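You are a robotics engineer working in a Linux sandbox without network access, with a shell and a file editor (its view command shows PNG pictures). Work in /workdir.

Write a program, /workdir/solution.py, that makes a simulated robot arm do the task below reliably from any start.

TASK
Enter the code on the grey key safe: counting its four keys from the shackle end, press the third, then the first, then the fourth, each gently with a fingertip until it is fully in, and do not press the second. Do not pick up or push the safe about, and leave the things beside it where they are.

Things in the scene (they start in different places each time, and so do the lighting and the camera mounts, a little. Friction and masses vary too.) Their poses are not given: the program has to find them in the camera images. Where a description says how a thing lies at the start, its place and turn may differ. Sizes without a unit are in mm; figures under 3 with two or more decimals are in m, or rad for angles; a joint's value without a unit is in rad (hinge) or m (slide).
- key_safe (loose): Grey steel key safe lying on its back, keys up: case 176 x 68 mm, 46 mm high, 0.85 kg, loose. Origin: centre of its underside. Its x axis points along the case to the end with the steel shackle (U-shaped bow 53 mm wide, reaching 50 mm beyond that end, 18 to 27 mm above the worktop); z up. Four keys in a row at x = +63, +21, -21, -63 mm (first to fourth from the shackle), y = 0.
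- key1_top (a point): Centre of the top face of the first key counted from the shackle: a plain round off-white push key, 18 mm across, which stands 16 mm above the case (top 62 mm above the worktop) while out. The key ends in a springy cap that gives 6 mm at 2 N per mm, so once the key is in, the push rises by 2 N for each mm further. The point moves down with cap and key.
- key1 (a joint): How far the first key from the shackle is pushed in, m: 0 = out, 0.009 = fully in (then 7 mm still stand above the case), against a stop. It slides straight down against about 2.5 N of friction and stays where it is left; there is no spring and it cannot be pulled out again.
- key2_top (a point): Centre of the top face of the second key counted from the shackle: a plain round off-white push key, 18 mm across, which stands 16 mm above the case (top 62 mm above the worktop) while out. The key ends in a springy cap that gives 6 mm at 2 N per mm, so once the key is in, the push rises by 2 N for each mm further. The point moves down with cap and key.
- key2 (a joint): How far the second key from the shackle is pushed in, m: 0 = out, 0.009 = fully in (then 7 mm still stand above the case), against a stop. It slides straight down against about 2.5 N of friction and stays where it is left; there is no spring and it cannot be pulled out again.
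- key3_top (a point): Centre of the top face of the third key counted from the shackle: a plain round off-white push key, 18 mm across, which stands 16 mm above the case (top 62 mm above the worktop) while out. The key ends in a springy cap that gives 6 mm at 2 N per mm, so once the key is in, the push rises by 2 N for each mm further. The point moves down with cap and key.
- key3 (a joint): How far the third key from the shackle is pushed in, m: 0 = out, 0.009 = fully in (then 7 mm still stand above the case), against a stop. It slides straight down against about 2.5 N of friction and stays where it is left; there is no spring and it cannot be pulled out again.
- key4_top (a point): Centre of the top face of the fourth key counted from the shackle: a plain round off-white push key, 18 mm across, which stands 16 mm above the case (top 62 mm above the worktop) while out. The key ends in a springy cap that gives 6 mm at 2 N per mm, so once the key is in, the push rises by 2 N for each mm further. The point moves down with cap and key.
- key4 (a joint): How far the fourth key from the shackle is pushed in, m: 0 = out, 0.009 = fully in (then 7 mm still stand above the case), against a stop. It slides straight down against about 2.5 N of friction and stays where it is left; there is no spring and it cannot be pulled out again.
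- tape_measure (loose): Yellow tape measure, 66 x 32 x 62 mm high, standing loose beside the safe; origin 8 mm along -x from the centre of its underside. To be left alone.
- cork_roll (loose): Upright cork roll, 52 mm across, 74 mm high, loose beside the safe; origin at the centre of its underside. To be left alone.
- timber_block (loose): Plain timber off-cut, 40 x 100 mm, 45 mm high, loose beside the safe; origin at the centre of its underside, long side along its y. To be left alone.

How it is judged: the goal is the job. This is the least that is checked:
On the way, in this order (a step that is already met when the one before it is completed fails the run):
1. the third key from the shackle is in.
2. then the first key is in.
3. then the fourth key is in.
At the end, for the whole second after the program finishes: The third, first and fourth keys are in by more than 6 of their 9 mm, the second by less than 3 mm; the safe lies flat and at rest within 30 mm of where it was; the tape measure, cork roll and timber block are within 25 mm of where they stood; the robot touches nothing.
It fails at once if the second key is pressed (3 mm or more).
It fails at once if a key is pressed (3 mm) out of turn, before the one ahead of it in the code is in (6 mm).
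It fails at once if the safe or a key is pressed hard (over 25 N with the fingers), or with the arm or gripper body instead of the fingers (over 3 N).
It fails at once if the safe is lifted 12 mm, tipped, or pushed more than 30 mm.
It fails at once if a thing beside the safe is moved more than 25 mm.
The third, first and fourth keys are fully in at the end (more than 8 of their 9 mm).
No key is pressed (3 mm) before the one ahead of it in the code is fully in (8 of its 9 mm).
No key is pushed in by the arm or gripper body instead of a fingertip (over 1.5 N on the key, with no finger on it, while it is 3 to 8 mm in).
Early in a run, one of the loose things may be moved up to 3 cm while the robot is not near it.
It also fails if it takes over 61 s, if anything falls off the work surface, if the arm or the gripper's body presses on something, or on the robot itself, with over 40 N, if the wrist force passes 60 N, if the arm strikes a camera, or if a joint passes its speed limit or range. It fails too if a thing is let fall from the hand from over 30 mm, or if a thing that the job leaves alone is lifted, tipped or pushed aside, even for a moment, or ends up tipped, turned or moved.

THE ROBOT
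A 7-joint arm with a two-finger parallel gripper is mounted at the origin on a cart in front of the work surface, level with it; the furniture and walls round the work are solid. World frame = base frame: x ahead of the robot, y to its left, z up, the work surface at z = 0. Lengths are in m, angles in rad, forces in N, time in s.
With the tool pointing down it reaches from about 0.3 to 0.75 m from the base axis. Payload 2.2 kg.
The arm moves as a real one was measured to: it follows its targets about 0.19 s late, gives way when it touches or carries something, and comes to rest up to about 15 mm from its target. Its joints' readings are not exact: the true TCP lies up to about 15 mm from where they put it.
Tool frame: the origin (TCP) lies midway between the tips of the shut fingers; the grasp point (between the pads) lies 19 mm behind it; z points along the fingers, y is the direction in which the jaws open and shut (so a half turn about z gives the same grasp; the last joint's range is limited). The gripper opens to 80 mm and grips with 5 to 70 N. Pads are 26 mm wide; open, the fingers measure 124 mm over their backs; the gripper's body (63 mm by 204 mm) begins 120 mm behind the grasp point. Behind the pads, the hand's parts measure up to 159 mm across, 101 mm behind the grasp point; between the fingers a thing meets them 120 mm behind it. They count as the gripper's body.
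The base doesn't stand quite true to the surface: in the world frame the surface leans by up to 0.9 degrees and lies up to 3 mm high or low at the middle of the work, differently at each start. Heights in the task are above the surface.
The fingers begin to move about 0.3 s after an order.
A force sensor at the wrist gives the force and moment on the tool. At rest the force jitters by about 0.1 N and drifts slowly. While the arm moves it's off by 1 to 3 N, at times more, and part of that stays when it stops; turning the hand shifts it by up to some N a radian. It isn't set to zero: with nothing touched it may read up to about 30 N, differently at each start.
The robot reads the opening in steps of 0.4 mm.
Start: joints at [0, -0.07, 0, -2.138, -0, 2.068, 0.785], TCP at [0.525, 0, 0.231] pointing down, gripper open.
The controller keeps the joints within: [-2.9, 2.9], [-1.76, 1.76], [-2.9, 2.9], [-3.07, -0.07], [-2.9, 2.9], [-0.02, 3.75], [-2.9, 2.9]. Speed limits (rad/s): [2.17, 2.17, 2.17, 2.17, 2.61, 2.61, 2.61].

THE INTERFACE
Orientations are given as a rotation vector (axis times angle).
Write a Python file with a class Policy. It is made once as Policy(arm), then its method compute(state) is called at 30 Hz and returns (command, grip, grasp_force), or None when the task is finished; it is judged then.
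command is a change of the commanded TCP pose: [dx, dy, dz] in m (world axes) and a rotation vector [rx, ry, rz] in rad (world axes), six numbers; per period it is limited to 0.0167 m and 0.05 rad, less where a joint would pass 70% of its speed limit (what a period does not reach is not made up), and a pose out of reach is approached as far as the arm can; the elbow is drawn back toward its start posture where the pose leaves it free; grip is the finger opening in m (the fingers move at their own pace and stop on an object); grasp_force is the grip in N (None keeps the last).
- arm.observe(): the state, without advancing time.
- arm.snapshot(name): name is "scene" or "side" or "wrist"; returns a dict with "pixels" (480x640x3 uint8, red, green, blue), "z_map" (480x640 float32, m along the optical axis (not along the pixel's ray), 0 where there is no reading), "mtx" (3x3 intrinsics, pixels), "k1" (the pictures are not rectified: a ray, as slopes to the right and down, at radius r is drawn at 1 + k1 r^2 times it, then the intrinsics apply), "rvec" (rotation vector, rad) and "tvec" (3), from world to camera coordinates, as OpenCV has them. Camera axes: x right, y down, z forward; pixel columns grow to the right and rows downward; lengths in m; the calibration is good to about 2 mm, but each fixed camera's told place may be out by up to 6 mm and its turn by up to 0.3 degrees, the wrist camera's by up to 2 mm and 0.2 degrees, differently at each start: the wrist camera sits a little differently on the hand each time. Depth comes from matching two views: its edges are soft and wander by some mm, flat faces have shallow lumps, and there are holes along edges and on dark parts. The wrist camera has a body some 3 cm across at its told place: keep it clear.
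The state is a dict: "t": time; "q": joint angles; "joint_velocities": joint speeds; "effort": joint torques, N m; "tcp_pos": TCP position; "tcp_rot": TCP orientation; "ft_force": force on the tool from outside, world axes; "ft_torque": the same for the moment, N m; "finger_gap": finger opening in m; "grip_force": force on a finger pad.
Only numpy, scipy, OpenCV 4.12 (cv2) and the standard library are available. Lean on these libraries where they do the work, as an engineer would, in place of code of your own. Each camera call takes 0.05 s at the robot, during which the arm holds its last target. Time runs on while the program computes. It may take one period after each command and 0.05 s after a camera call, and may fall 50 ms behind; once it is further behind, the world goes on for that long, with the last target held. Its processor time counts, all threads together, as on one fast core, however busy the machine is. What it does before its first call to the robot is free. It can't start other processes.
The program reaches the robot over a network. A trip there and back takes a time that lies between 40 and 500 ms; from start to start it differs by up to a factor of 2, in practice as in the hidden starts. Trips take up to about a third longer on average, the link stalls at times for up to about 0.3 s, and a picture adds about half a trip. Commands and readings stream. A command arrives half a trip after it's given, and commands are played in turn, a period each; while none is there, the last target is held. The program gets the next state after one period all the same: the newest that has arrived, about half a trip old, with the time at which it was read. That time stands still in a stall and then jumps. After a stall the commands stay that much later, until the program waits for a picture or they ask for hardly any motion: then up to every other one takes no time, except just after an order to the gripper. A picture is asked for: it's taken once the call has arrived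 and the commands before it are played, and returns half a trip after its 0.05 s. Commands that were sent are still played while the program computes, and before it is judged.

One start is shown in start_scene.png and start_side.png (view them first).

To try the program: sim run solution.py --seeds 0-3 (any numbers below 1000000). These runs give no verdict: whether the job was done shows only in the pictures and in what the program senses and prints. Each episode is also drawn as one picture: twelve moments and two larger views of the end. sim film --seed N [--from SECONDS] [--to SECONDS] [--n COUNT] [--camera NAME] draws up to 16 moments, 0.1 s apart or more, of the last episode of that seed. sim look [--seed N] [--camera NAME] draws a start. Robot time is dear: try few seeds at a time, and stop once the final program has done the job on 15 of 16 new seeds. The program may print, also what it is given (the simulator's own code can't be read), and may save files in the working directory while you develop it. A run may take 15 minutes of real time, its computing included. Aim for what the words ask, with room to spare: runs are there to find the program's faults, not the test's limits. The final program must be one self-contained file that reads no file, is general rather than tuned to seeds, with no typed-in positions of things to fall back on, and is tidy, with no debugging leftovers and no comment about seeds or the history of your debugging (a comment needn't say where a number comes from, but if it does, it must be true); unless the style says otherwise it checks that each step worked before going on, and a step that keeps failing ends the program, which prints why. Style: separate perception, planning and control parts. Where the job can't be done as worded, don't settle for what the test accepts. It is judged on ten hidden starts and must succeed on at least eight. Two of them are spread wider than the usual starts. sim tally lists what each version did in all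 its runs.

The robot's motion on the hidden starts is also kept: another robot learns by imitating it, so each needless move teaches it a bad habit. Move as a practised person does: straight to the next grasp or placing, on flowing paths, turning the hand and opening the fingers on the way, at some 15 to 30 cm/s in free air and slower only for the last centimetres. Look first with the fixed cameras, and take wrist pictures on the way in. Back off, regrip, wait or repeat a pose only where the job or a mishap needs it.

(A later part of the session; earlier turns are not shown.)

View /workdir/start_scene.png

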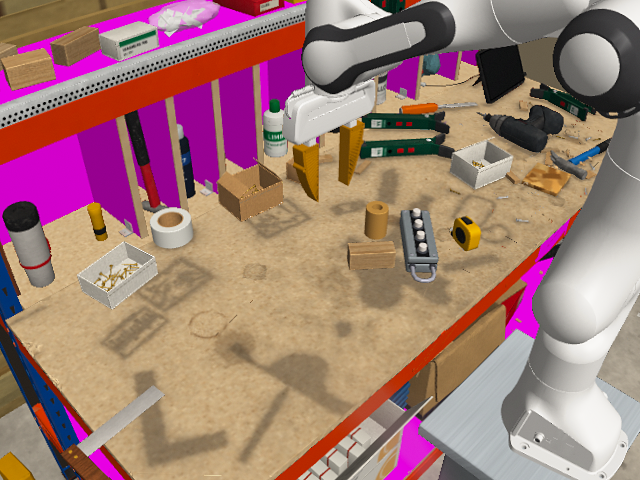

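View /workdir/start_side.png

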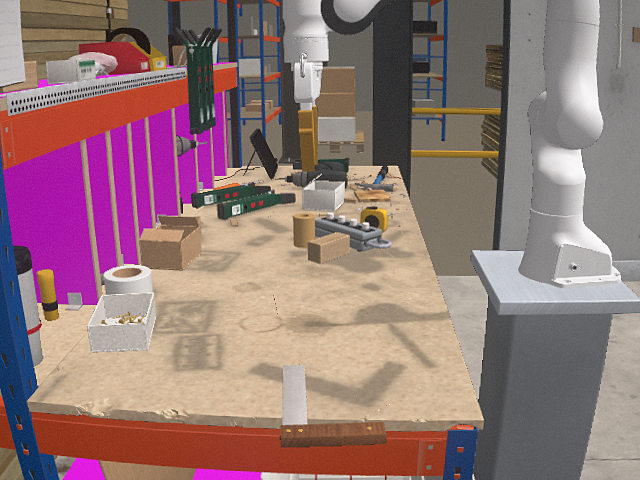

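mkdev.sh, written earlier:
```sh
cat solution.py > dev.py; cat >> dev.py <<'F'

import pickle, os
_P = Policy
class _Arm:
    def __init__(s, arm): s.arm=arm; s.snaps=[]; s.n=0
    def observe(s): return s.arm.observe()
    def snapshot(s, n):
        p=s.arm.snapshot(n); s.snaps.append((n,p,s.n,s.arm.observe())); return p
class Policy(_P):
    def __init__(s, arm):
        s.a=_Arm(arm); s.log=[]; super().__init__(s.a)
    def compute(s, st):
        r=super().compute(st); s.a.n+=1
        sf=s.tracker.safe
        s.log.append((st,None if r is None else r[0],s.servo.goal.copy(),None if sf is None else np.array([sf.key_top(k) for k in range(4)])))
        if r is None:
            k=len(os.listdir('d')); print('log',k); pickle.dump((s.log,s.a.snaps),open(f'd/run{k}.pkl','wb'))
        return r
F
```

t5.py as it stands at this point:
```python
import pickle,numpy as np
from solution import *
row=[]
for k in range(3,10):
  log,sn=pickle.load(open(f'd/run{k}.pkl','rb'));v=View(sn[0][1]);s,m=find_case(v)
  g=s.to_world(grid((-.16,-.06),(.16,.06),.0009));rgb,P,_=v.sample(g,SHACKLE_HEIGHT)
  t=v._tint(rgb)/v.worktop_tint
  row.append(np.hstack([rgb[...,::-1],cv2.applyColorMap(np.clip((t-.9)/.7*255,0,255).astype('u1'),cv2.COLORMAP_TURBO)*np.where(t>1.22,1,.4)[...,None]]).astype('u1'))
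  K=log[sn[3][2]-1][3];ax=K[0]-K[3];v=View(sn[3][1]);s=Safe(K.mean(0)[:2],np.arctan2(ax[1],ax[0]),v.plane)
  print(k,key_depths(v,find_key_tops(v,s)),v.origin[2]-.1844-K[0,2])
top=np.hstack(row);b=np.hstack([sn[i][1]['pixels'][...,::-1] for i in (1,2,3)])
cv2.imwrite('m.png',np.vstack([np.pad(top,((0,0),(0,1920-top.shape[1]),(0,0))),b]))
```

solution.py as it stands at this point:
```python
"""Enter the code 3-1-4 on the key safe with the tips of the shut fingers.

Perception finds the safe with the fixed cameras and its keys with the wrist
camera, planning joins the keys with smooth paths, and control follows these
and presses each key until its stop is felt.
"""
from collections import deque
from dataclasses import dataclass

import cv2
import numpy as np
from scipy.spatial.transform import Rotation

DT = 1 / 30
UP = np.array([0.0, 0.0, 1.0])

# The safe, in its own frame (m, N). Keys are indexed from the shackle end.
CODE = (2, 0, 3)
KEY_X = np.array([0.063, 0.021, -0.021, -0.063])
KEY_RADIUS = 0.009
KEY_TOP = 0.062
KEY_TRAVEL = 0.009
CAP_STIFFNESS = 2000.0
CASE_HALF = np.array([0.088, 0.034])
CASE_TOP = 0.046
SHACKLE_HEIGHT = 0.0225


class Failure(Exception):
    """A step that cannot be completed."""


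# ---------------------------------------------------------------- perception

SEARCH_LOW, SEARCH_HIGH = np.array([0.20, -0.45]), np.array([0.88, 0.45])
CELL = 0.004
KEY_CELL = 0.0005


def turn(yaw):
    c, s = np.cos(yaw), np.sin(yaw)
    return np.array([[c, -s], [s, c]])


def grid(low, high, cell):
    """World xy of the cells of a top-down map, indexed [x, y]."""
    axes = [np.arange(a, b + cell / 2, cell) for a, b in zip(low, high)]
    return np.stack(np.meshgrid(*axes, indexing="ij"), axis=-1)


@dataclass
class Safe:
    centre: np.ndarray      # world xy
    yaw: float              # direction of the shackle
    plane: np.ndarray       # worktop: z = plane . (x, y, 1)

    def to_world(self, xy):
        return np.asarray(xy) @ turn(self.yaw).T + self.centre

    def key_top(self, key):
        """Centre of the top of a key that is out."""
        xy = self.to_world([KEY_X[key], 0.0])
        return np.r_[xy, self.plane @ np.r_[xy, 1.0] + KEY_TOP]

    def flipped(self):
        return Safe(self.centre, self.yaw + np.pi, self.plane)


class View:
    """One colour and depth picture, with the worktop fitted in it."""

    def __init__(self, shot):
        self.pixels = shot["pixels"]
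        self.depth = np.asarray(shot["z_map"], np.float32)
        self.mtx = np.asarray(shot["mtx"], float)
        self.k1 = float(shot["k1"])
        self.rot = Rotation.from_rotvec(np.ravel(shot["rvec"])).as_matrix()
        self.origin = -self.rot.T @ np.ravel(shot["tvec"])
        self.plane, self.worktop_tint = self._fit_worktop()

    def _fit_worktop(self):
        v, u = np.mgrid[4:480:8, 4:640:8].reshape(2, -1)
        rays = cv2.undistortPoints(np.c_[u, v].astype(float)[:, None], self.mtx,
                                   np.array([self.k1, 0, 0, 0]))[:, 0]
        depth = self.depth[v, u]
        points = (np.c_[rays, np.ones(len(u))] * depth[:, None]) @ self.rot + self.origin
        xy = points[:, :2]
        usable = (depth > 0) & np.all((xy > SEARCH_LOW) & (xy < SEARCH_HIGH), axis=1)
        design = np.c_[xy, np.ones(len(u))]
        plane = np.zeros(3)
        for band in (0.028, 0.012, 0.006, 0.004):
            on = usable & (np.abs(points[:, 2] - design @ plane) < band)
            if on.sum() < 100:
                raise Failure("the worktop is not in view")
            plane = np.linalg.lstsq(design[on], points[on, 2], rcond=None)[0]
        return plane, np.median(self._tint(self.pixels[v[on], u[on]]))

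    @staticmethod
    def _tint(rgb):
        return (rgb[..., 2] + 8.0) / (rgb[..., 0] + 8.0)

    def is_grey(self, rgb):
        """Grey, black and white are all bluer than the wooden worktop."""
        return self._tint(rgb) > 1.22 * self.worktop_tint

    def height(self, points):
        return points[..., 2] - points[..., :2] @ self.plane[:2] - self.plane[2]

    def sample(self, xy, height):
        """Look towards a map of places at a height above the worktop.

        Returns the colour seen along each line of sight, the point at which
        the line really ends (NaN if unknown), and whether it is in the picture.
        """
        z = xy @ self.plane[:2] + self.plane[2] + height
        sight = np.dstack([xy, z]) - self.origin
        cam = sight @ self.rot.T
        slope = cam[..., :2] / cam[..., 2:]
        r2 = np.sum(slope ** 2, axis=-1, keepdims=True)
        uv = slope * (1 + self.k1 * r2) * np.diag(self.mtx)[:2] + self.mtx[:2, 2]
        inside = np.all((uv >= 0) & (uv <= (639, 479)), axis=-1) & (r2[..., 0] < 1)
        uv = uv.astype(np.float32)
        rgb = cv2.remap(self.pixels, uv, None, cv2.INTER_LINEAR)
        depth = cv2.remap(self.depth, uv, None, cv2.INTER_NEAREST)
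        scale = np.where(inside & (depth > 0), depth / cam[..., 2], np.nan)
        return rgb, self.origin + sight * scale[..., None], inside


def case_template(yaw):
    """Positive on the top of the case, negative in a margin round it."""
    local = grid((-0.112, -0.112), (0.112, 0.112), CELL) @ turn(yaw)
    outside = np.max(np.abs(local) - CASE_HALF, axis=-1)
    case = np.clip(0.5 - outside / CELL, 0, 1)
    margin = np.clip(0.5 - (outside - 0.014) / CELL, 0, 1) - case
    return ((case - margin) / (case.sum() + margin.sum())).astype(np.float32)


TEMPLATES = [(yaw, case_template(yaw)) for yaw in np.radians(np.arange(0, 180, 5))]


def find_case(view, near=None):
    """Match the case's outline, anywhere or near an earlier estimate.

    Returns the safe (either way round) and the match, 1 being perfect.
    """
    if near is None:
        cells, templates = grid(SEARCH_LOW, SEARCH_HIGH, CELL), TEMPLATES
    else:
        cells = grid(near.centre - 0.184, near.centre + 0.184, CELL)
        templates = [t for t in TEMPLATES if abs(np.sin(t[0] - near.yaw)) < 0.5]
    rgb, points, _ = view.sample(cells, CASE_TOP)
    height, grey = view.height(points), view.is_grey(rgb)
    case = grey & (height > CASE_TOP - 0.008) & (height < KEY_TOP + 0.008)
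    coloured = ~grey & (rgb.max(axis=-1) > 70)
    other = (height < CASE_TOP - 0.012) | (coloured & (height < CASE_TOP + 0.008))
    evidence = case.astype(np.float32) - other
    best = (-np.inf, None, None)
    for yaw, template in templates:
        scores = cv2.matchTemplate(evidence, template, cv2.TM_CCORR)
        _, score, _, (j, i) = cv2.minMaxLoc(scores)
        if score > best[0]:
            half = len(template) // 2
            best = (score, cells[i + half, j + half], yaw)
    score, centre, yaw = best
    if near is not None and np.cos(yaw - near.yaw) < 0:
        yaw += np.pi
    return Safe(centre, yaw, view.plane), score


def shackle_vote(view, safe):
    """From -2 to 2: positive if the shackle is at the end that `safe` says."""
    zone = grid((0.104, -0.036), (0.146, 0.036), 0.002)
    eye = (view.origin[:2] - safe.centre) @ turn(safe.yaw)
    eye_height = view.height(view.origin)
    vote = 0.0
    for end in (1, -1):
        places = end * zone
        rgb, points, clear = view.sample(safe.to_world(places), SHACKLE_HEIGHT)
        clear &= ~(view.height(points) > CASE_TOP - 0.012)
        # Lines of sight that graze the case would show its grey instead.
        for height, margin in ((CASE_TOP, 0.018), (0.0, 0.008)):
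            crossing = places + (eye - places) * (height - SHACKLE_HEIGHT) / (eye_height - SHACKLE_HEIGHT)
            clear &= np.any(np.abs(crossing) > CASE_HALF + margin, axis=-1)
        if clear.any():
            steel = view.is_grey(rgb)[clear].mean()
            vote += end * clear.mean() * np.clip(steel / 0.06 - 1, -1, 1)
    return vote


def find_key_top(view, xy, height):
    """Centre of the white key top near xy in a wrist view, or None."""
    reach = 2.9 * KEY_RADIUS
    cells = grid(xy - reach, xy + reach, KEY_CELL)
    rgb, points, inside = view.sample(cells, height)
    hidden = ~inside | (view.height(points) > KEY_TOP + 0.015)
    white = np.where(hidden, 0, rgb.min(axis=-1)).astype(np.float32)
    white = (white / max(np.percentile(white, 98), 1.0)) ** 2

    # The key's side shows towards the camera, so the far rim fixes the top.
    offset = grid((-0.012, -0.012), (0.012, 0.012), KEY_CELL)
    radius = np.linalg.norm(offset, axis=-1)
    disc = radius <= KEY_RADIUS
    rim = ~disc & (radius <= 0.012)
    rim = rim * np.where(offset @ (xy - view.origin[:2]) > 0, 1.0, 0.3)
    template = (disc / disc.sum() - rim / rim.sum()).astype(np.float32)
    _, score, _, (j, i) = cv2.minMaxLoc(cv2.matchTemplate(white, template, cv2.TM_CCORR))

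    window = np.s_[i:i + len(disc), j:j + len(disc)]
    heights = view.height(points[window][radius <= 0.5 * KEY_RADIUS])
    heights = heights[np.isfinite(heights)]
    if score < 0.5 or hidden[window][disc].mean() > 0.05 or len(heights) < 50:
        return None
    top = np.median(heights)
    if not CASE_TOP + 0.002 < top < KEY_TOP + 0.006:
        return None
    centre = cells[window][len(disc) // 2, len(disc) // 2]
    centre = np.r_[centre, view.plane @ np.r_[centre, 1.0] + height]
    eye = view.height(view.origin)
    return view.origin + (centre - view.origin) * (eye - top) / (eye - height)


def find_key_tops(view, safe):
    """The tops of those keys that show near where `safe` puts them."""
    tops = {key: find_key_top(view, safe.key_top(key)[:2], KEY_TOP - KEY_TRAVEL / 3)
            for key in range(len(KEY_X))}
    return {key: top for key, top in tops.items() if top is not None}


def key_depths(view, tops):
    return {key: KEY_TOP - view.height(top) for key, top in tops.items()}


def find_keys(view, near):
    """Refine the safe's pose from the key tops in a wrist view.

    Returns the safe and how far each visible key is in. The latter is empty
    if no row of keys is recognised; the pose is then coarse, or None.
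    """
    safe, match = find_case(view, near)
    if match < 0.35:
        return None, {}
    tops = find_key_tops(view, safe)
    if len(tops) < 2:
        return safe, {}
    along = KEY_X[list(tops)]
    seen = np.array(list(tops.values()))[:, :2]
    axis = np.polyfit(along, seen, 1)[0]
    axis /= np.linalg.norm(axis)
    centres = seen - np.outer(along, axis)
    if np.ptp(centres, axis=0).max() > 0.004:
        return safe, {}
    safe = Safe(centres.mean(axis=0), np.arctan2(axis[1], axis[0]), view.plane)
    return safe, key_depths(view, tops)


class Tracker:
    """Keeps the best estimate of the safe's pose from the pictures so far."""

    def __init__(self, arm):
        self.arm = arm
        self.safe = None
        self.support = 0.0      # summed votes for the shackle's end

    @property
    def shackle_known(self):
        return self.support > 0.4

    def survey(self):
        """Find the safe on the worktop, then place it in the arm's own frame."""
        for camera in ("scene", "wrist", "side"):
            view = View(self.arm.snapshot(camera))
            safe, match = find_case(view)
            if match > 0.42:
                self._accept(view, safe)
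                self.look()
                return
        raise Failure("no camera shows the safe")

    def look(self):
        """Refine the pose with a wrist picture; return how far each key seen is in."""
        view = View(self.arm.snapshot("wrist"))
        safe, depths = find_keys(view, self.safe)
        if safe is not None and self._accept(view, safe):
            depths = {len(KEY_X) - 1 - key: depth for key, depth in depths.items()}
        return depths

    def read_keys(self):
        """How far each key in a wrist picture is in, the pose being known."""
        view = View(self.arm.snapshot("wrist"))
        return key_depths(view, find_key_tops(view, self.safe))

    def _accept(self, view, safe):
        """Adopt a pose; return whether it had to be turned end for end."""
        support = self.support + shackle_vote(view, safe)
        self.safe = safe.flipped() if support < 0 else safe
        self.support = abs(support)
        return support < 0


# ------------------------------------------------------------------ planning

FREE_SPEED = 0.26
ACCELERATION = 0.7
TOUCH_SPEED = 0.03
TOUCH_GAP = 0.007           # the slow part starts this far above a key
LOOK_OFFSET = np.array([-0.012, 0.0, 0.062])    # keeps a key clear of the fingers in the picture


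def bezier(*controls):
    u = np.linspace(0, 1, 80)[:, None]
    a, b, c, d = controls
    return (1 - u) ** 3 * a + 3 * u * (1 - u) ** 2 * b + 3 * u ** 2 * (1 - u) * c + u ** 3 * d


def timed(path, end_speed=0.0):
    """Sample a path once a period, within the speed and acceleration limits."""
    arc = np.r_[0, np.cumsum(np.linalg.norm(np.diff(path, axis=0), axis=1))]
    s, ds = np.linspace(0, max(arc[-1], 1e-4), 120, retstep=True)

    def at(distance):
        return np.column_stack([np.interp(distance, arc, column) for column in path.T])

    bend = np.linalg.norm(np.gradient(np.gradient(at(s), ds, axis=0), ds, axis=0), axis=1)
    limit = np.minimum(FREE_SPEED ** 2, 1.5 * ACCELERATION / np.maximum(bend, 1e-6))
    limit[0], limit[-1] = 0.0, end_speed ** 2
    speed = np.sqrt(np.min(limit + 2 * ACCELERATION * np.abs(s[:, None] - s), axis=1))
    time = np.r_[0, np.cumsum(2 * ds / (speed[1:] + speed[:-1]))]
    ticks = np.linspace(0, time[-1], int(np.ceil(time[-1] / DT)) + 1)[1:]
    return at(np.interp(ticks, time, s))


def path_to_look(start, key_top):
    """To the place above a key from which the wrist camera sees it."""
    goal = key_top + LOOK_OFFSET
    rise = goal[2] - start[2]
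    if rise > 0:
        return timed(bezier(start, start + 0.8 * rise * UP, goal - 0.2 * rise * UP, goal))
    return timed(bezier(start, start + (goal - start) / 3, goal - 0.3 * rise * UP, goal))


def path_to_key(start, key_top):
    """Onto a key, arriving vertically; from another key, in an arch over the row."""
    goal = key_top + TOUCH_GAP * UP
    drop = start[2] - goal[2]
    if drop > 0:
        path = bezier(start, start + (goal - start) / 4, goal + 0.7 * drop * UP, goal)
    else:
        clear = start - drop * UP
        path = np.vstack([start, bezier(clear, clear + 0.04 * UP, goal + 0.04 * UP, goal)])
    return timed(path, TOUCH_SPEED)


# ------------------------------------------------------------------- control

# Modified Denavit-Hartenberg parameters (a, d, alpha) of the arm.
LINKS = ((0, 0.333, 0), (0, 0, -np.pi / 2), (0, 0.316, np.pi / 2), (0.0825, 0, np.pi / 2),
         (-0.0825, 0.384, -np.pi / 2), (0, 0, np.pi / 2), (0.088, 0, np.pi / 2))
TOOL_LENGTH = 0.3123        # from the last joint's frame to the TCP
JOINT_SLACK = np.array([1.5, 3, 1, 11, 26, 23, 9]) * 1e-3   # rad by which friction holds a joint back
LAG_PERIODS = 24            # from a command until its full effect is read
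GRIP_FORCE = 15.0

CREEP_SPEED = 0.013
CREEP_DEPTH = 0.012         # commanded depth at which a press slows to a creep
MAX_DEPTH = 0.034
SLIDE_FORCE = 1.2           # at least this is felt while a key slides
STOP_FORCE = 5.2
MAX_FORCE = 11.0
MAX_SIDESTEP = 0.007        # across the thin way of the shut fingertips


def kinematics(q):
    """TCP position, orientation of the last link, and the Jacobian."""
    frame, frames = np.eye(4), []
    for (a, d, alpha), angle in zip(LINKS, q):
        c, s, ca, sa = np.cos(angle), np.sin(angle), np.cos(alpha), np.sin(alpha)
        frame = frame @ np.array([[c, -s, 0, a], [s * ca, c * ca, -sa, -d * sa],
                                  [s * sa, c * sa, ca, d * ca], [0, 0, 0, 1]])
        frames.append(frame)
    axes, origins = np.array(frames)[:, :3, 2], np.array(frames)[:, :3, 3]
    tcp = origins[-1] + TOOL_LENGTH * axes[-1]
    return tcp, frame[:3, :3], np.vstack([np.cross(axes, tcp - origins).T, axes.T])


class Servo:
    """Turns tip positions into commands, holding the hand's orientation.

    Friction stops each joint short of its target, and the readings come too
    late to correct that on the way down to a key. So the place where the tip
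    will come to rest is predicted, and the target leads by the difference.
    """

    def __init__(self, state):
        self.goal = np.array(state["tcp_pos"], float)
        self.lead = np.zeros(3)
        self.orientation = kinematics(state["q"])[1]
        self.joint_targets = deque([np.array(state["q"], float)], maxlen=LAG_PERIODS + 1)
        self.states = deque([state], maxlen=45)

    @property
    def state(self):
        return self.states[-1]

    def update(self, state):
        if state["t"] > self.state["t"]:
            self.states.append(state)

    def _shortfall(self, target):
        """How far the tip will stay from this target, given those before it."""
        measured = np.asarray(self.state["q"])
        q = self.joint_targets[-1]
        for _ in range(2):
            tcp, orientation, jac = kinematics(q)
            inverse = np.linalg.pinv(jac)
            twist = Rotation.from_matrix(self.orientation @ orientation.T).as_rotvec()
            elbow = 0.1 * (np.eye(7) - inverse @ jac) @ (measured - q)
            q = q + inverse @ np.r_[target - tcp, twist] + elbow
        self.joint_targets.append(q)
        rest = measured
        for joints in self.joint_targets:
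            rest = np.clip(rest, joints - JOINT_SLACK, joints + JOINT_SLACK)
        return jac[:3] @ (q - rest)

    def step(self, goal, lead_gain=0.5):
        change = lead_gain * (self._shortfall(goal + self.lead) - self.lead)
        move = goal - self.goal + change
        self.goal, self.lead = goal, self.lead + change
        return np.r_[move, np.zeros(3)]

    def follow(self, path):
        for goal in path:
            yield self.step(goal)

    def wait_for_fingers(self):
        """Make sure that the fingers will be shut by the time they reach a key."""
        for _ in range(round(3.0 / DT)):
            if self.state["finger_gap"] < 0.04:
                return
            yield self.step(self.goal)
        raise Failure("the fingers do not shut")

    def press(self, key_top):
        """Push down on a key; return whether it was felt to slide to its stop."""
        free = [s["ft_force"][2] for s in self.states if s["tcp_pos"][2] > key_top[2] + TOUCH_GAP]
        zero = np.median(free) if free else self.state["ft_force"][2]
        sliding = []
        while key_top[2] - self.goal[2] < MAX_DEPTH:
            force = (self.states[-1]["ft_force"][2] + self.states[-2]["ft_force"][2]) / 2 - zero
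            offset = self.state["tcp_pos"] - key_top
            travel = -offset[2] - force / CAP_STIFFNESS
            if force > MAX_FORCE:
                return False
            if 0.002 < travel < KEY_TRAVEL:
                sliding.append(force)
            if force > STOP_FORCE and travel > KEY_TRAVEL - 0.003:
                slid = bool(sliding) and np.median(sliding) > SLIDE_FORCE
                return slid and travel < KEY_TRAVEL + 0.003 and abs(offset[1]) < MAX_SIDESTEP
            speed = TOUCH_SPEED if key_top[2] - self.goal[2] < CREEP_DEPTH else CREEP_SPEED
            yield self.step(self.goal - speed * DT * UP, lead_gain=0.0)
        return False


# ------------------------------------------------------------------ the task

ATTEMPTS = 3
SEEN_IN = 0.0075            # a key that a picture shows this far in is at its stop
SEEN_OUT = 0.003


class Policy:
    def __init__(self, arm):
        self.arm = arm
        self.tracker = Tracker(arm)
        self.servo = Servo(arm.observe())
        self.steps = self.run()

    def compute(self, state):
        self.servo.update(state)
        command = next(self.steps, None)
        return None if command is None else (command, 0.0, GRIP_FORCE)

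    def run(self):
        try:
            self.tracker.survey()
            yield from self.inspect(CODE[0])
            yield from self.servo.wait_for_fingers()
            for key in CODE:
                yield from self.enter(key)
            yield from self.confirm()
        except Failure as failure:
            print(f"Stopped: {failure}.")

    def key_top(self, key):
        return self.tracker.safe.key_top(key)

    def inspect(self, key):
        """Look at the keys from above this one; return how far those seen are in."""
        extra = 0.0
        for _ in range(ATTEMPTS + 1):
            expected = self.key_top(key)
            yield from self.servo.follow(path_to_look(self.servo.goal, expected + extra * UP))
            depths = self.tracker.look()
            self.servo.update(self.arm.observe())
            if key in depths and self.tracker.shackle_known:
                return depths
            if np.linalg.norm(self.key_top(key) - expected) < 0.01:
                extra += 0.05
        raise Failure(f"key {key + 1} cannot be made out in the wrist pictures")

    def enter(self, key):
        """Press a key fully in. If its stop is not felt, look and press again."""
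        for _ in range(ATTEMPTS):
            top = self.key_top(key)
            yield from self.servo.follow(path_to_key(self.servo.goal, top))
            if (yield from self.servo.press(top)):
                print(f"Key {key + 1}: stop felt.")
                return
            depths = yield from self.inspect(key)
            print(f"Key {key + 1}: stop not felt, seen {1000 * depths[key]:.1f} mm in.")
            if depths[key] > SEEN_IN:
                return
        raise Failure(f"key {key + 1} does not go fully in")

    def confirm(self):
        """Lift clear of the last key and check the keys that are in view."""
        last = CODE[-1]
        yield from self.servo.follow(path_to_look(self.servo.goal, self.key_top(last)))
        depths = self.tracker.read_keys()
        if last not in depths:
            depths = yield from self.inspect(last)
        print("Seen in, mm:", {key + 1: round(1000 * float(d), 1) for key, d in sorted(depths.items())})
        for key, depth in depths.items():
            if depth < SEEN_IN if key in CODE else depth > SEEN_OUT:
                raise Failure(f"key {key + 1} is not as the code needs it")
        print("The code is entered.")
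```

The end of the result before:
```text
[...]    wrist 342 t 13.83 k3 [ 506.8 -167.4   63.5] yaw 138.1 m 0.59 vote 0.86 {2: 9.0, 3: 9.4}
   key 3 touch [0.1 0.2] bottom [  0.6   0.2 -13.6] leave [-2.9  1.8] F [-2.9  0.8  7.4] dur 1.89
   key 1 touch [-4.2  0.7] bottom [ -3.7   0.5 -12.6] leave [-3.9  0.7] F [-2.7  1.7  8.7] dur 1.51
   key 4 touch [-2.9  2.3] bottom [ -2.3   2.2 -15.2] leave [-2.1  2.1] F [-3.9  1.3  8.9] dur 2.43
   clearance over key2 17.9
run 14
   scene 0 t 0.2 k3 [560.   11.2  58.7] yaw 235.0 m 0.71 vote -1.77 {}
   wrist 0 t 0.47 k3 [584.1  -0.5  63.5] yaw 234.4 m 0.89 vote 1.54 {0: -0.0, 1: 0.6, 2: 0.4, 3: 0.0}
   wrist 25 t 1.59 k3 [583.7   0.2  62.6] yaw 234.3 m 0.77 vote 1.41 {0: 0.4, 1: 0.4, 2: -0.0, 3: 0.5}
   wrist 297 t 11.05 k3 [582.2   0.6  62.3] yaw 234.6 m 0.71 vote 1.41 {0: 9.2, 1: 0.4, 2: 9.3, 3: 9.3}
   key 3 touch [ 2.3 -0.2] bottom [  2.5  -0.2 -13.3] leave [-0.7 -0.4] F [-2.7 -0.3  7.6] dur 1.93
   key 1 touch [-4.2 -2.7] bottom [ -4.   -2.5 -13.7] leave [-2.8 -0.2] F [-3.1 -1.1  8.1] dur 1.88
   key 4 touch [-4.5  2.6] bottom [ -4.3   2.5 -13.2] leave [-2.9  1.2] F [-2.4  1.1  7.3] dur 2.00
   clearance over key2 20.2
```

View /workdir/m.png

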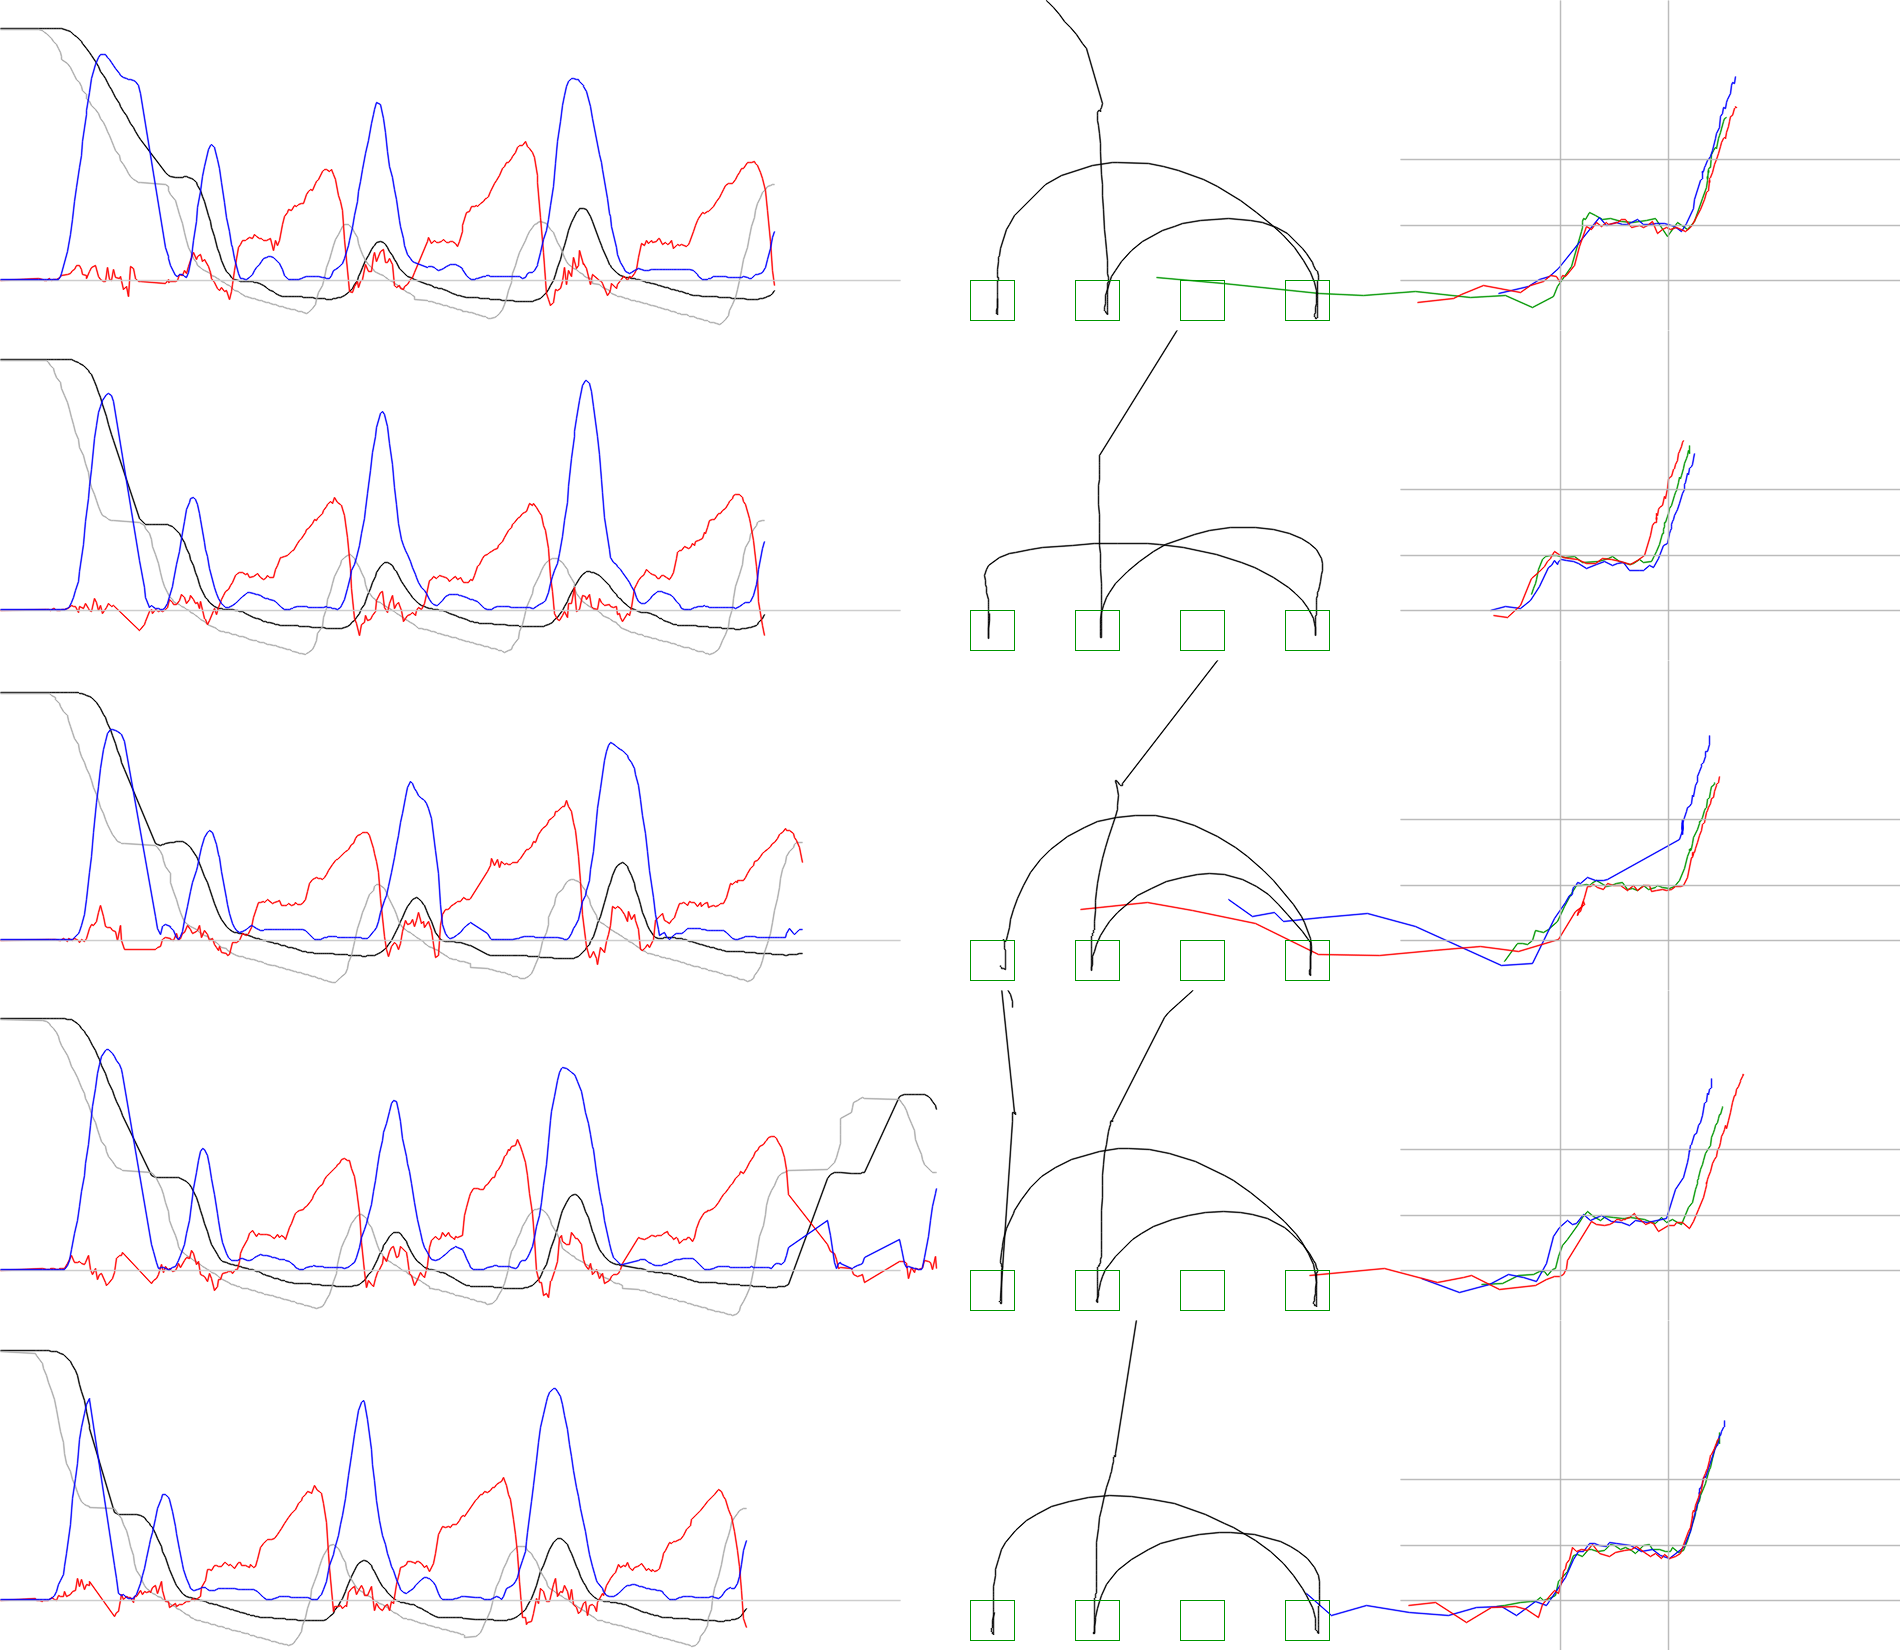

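```bash
cd /workdir; python3 - <<'E'
s=open('solution.py').read()
def rep(a,b):
    global s
    assert s.count(a)==1,a
    s=s.replace(a,b)
rep("CREEP_SPEED = 0.013","CREEP_SPEED = 0.014")
rep("CREEP_DEPTH = 0.012 ","CREEP_DEPTH = 0.015 ")
rep("MAX_DEPTH = 0.034\n","MAX_DEPTH = 0.036\nTRAVEL_TOLERANCE = 0.004    # covers the error in a key's seen height\n")
rep("travel > KEY_TRAVEL - 0.003:","travel > KEY_TRAVEL - TRAVEL_TOLERANCE:")
rep("                return slid and travel < KEY_TRAVEL + 0.003 and abs(offset[1]) < MAX_SIDESTEP",
"                on_key = travel < KEY_TRAVEL + TRAVEL_TOLERANCE and abs(offset[1]) < MAX_SIDESTEP\n                return slid and on_key")
a=s.index("    def enter(self")
s=s[:a]+'''    def enter(self, key):
        """Press a key until it is felt or seen to be fully in.

        The hand lifts for a picture only if in doubt, and after the last key.
        """
        for _ in range(ATTEMPTS):
            top = self.key_top(key)
            yield from self.servo.follow(path_to_key(self.servo.goal, top))
            felt = yield from self.servo.press(top)
            print(f"Key {key + 1}: stop {'felt' if felt else 'not felt'}.")
            if felt and key != CODE[-1]:
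                return
            yield from self.servo.follow(path_to_look(self.servo.goal, top))
            depths = self.tracker.read_keys()
            self.servo.update(self.arm.observe())
            if depths.get(key, 0.0) < SEEN_IN:
                depths = yield from self.inspect(key)
            self.check_others(key, depths)
            if depths[key] >= SEEN_IN:
                return
        raise Failure(f"key {key + 1} does not go fully in")

    @staticmethod
    def check_others(current, depths):
        """The keys before this one in the code must be in, and the rest out."""
        print("Seen in, mm:", {key + 1: round(1000 * float(d), 1) for key, d in sorted(depths.items())})
        entered = CODE[:CODE.index(current)]
        for key, depth in depths.items():
            if key in entered and depth < SEEN_IN:
                raise Failure(f"key {key + 1} is not fully in, and its turn has passed")
            if key not in entered and key != current and depth > SEEN_OUT:
                raise Failure(f"key {key + 1} is in out of turn")
'''
rep("            yield from self.confirm()\n",'            print("The code is entered.")\n')
open('solution.py','w').write(s)
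E
cat > t6.py <<'E'
import pickle,numpy as np,sys
from solution import *
cols=[]
for k in map(int,sys.argv[1:]):
  log,sn=pickle.load(open(f'd/run{k}.pkl','rb'));c=log[len(log)//2][3].mean(0)[:2];col=[]
  for n,p,i,st in sn[:4]:
    v=View(p);cc=c if n=='wrist' else find_case(v)[0].centre
    rgb,P,ins=v.sample(grid((-.17,-.17),(.17,.17),.0016)+cc,.055);im=(rgb*ins[...,None])[::-1,::-1,::-1].astype('u1').copy();im[::20,::2]=255;im[::2,::20]=255;col.append(im)
  cols.append(np.vstack(col))
cv2.imwrite('m.png',np.hstack(cols))
E
python3 t6.py 4 6 7 8 10 11 12 13 14
```

View /workdir/m.png

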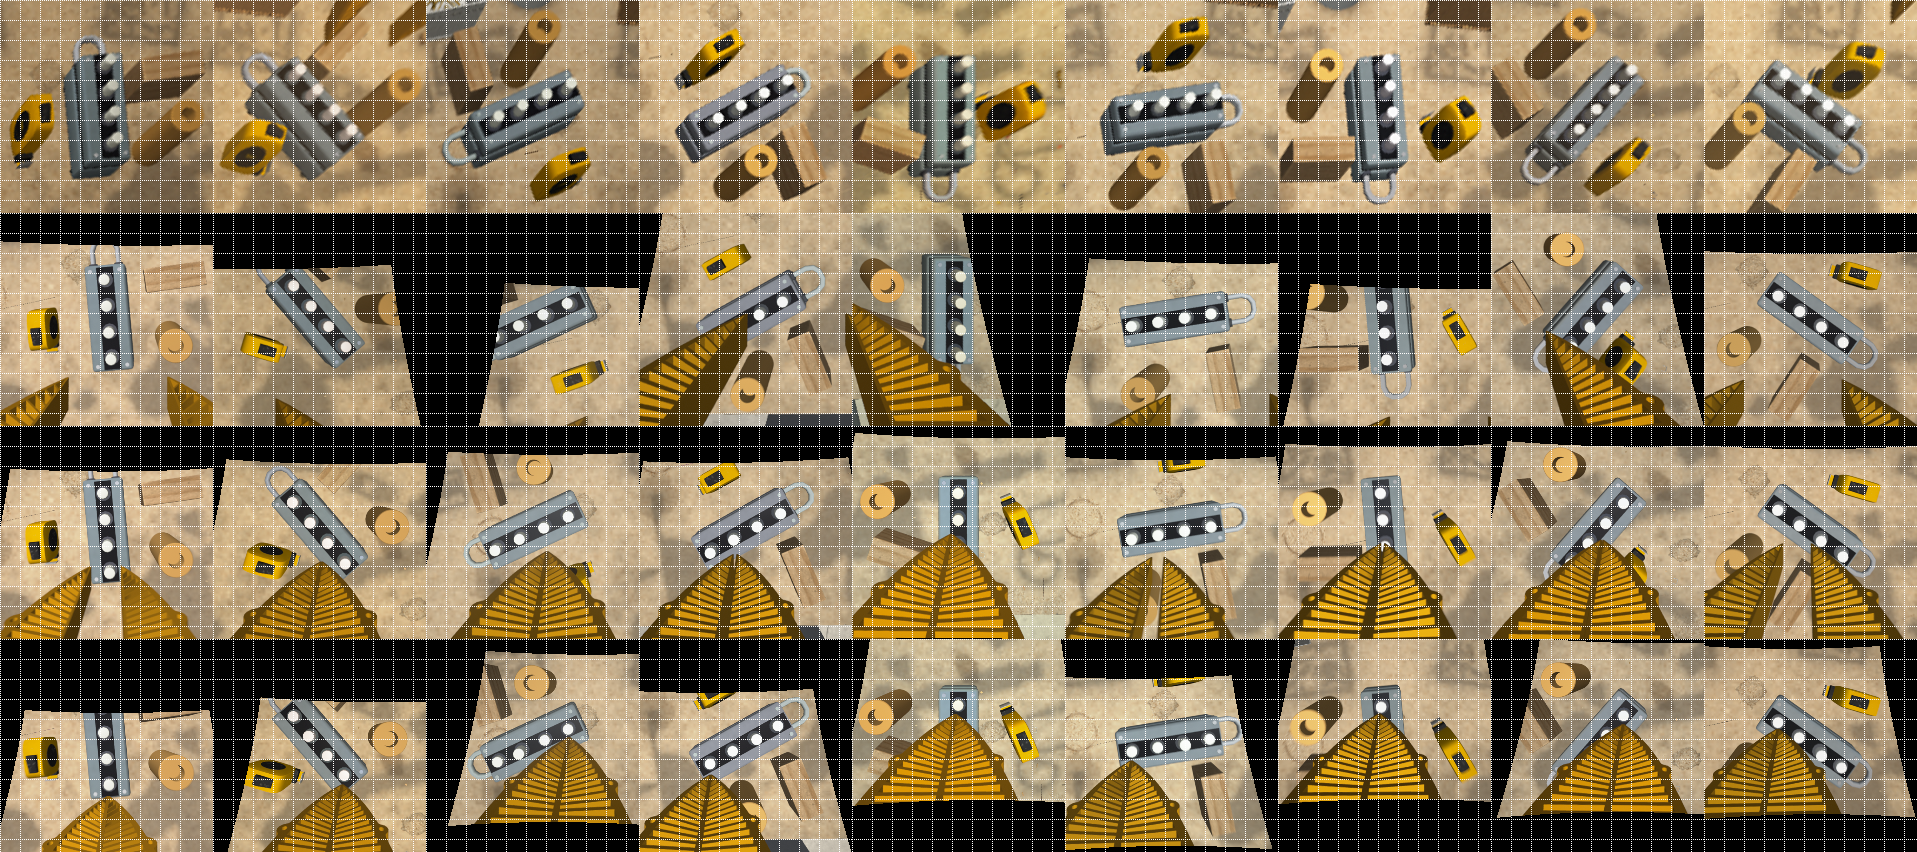

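```bash
cd /workdir; sh mkdev.sh
mk(){ cp dev.py $1; cat >> $1; }
for d in 1 -1; do mk f$d.py <<E
_s=Tracker.survey
def _sv(s):
    _s(s); s.safe.centre=s.safe.centre+np.array([$d*0.03,0])
Tracker.survey=_sv
E
done
mk f3.py <<'E'
_e=_P.enter
def _en(s,key):
    global MAX_DEPTH
    if key==2: s.tracker.safe.centre=s.tracker.safe.centre+np.array([0,0.018])
    if key==0: MAX_DEPTH=0.008
    yield from _e(s,key)
_P.enter=_en
_r=Tracker.read_keys
def _rk(s):
    global MAX_DEPTH
    MAX_DEPTH=0.036; return _r(s)
Tracker.read_keys=_rk
E
sim run f1.py --seeds 32 | grep -v drawn; sim run f-1.py --seeds 11 | grep -v drawn; sim run f3.py --seeds 32| grep -v drawn; python3 an.py 15 16 17
```

View /workdir/m.png

```text
seed 32: ran (11.97 s)
  peaks (forces smoothed over 0.04 s; joint_speed as a share of its limit): {'wrist_N': 8.92, 'joint_speed': 0.45}
  printed:
    Key 3: stop felt.
    Key 1: stop felt.
    Key 4: stop felt.
    Seen in, mm: {4: 9.0}
    The code is entered.
    log 15
1 run
seed 11: ran (12.47 s)
  peaks (forces smoothed over 0.04 s; joint_speed as a share of its limit): {'wrist_N': 10.06, 'joint_speed': 0.36}
  printed:
    Key 3: stop felt.
    Key 1: stop felt.
    Key 4: stop felt.
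    Seen in, mm: {2: -0.1, 3: 9.0, 4: 9.1}
    The code is entered.
    log 16
1 run
seed 32: ran (20.79 s)
  peaks (forces smoothed over 0.04 s; joint_speed as a share of its limit): {'wrist_N': 9.1, 'joint_speed': 0.45}
  printed:
    Key 3: stop not felt.
    Seen in, mm: {3: 0.5, 4: -0.1}
    Key 3: stop felt.
    Key 1: stop not felt.
    Seen in, mm: {1: 4.4, 2: -0.1, 3: 8.9}
    Key 1: stop felt.
    Key 4: stop felt.
    Seen in, mm: {4: 9.0}
    The code is entered.
    log 17
1 run
run 15
   scene 0 t 0.28 k3 [628.9 115.8  65.5] yaw 185.0 m 0.80 vote -1.27 {}
   wrist 0 t 0.68 k3 [646.4 100.2  66.6] yaw 185.0 m 0.69 vote 0.82 {0: -0.1, 1: 0.0, 2: -0.0}
   wrist 35 t 2.24 k3 [647.4 100.4  65.9] yaw 185.0 m 0.51 vote 0.95 {2: -0.1, 3: 0.0}
   wrist 267 t 10.55 k3 [647.4 100.4  65.9] yaw 185.0 m 0.33 vote 1.00 {}
   key 3 touch [-3.1 -1.2] bottom [ -2.9  -1.2 -11.8] leave [-3.1 -1.1] F [-2.1 -0.3  6.5] dur 1.41
   key 1 touch [-1.2  0.3] bottom [ -1.1   0.4 -11. ] leave [-0.9  0.4] F [-1.6  0.3  7.6] dur 1.28
   key 4 touch [-5.3 -2.5] bottom [ -4.1  -2.2 -13.3] leave [-3.  -1.8] F [-3.5 -1.1  8.2] dur 2.03
   clearance over key2 20.6
run 16
   scene 0 t 0.29 k3 [519.1  44.2  58.8] yaw 5.0 m 0.79 vote 1.34 {}
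   wrist 0 t 0.68 k3 [538.1  23.8  59.1] yaw 4.9 m 0.90 vote 1.08 {0: 0.1, 1: -0.2, 2: 0.2, 3: -0.1}
   wrist 25 t 1.98 k3 [536.9  27.2  60. ] yaw 5.3 m 0.74 vote 0.43 {1: -0.1, 2: -0.1, 3: -0.1}
   wrist 279 t 11.06 k3 [536.   28.5  60.1] yaw 5.2 m 0.67 vote 0.04 {1: -0.1, 2: 9.0, 3: 9.1}
   key 3 touch [ 4.1 -1.5] bottom [  4.2  -1.4 -13.6] leave [ 1.2 -1.2] F [-2.3 -1.  10.1] dur 2.01
   key 1 touch [-4.6 -0.8] bottom [ -4.5  -0.8 -12.3] leave [-4.9 -0.5] F [-1.7 -0.4  6.6] dur 1.80
   key 4 touch [-1.7 -0.4] bottom [ -1.5  -0.4 -12. ] leave [-1.2 -0.3] F [-2.1 -0.1  8.9] dur 1.23
   clearance over key2 13.0
run 17
   scene 0 t 0.28 k3 [628.9 115.8  65.5] yaw 185.0 m 0.80 vote -1.27 {}
   wrist 0 t 0.68 k3 [646.4 100.2  66.6] yaw 185.0 m 0.69 vote 0.82 {0: -0.1, 1: 0.0, 2: -0.0}
   wrist 33 t 2.19 k3 [647.5 100.9  66.3] yaw 184.9 m 0.62 vote 0.81 {2: 0.2, 3: -0.4}
   wrist 139 t 6.1 k3 [644.7 101.5  66.4] yaw 184.9 m 0.55 vote 0.91 {2: 0.3, 3: -0.2}
   wrist 140 t 6.56 k3 [646.3 101.4  66.6] yaw 184.9 m 0.63 vote 0.87 {2: 0.5, 3: -0.1}
   wrist 285 t 11.98 k3 [644.8 103.5  67.7] yaw 184.9 m 0.67 vote -0.02 {0: 4.5, 1: 0.1, 2: 8.9}
   wrist 286 t 12.4 k3 [646.1 103.4  67.9] yaw 185.3 m 0.69 vote 0.12 {0: 4.5, 1: -0.1, 2: 8.9}
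   wrist 483 t 19.38 k3 [646.1 103.4  67.9] yaw 185.3 m 0.34 vote 1.00 {}
   key 3 touch [ 3.5 16.8] bottom [  3.8  -0.8 -13.6] leave [ 0.5 -0.9] F [-2.8 -1.1  8.5] dur 6.58
   key 1 touch [-1.2 -0.8] bottom [  4.7   1.9 -12.8] leave [1.7 1.4] F [-1.5 -0.6  8.8] dur 4.78
   key 4 touch [-6.   1.8] bottom [ -4.8   2.  -13.9] leave [-3.3  2.2] F [-3.5 -0.9  8.5] dur 2.34
   clearance over key2 20.8
```

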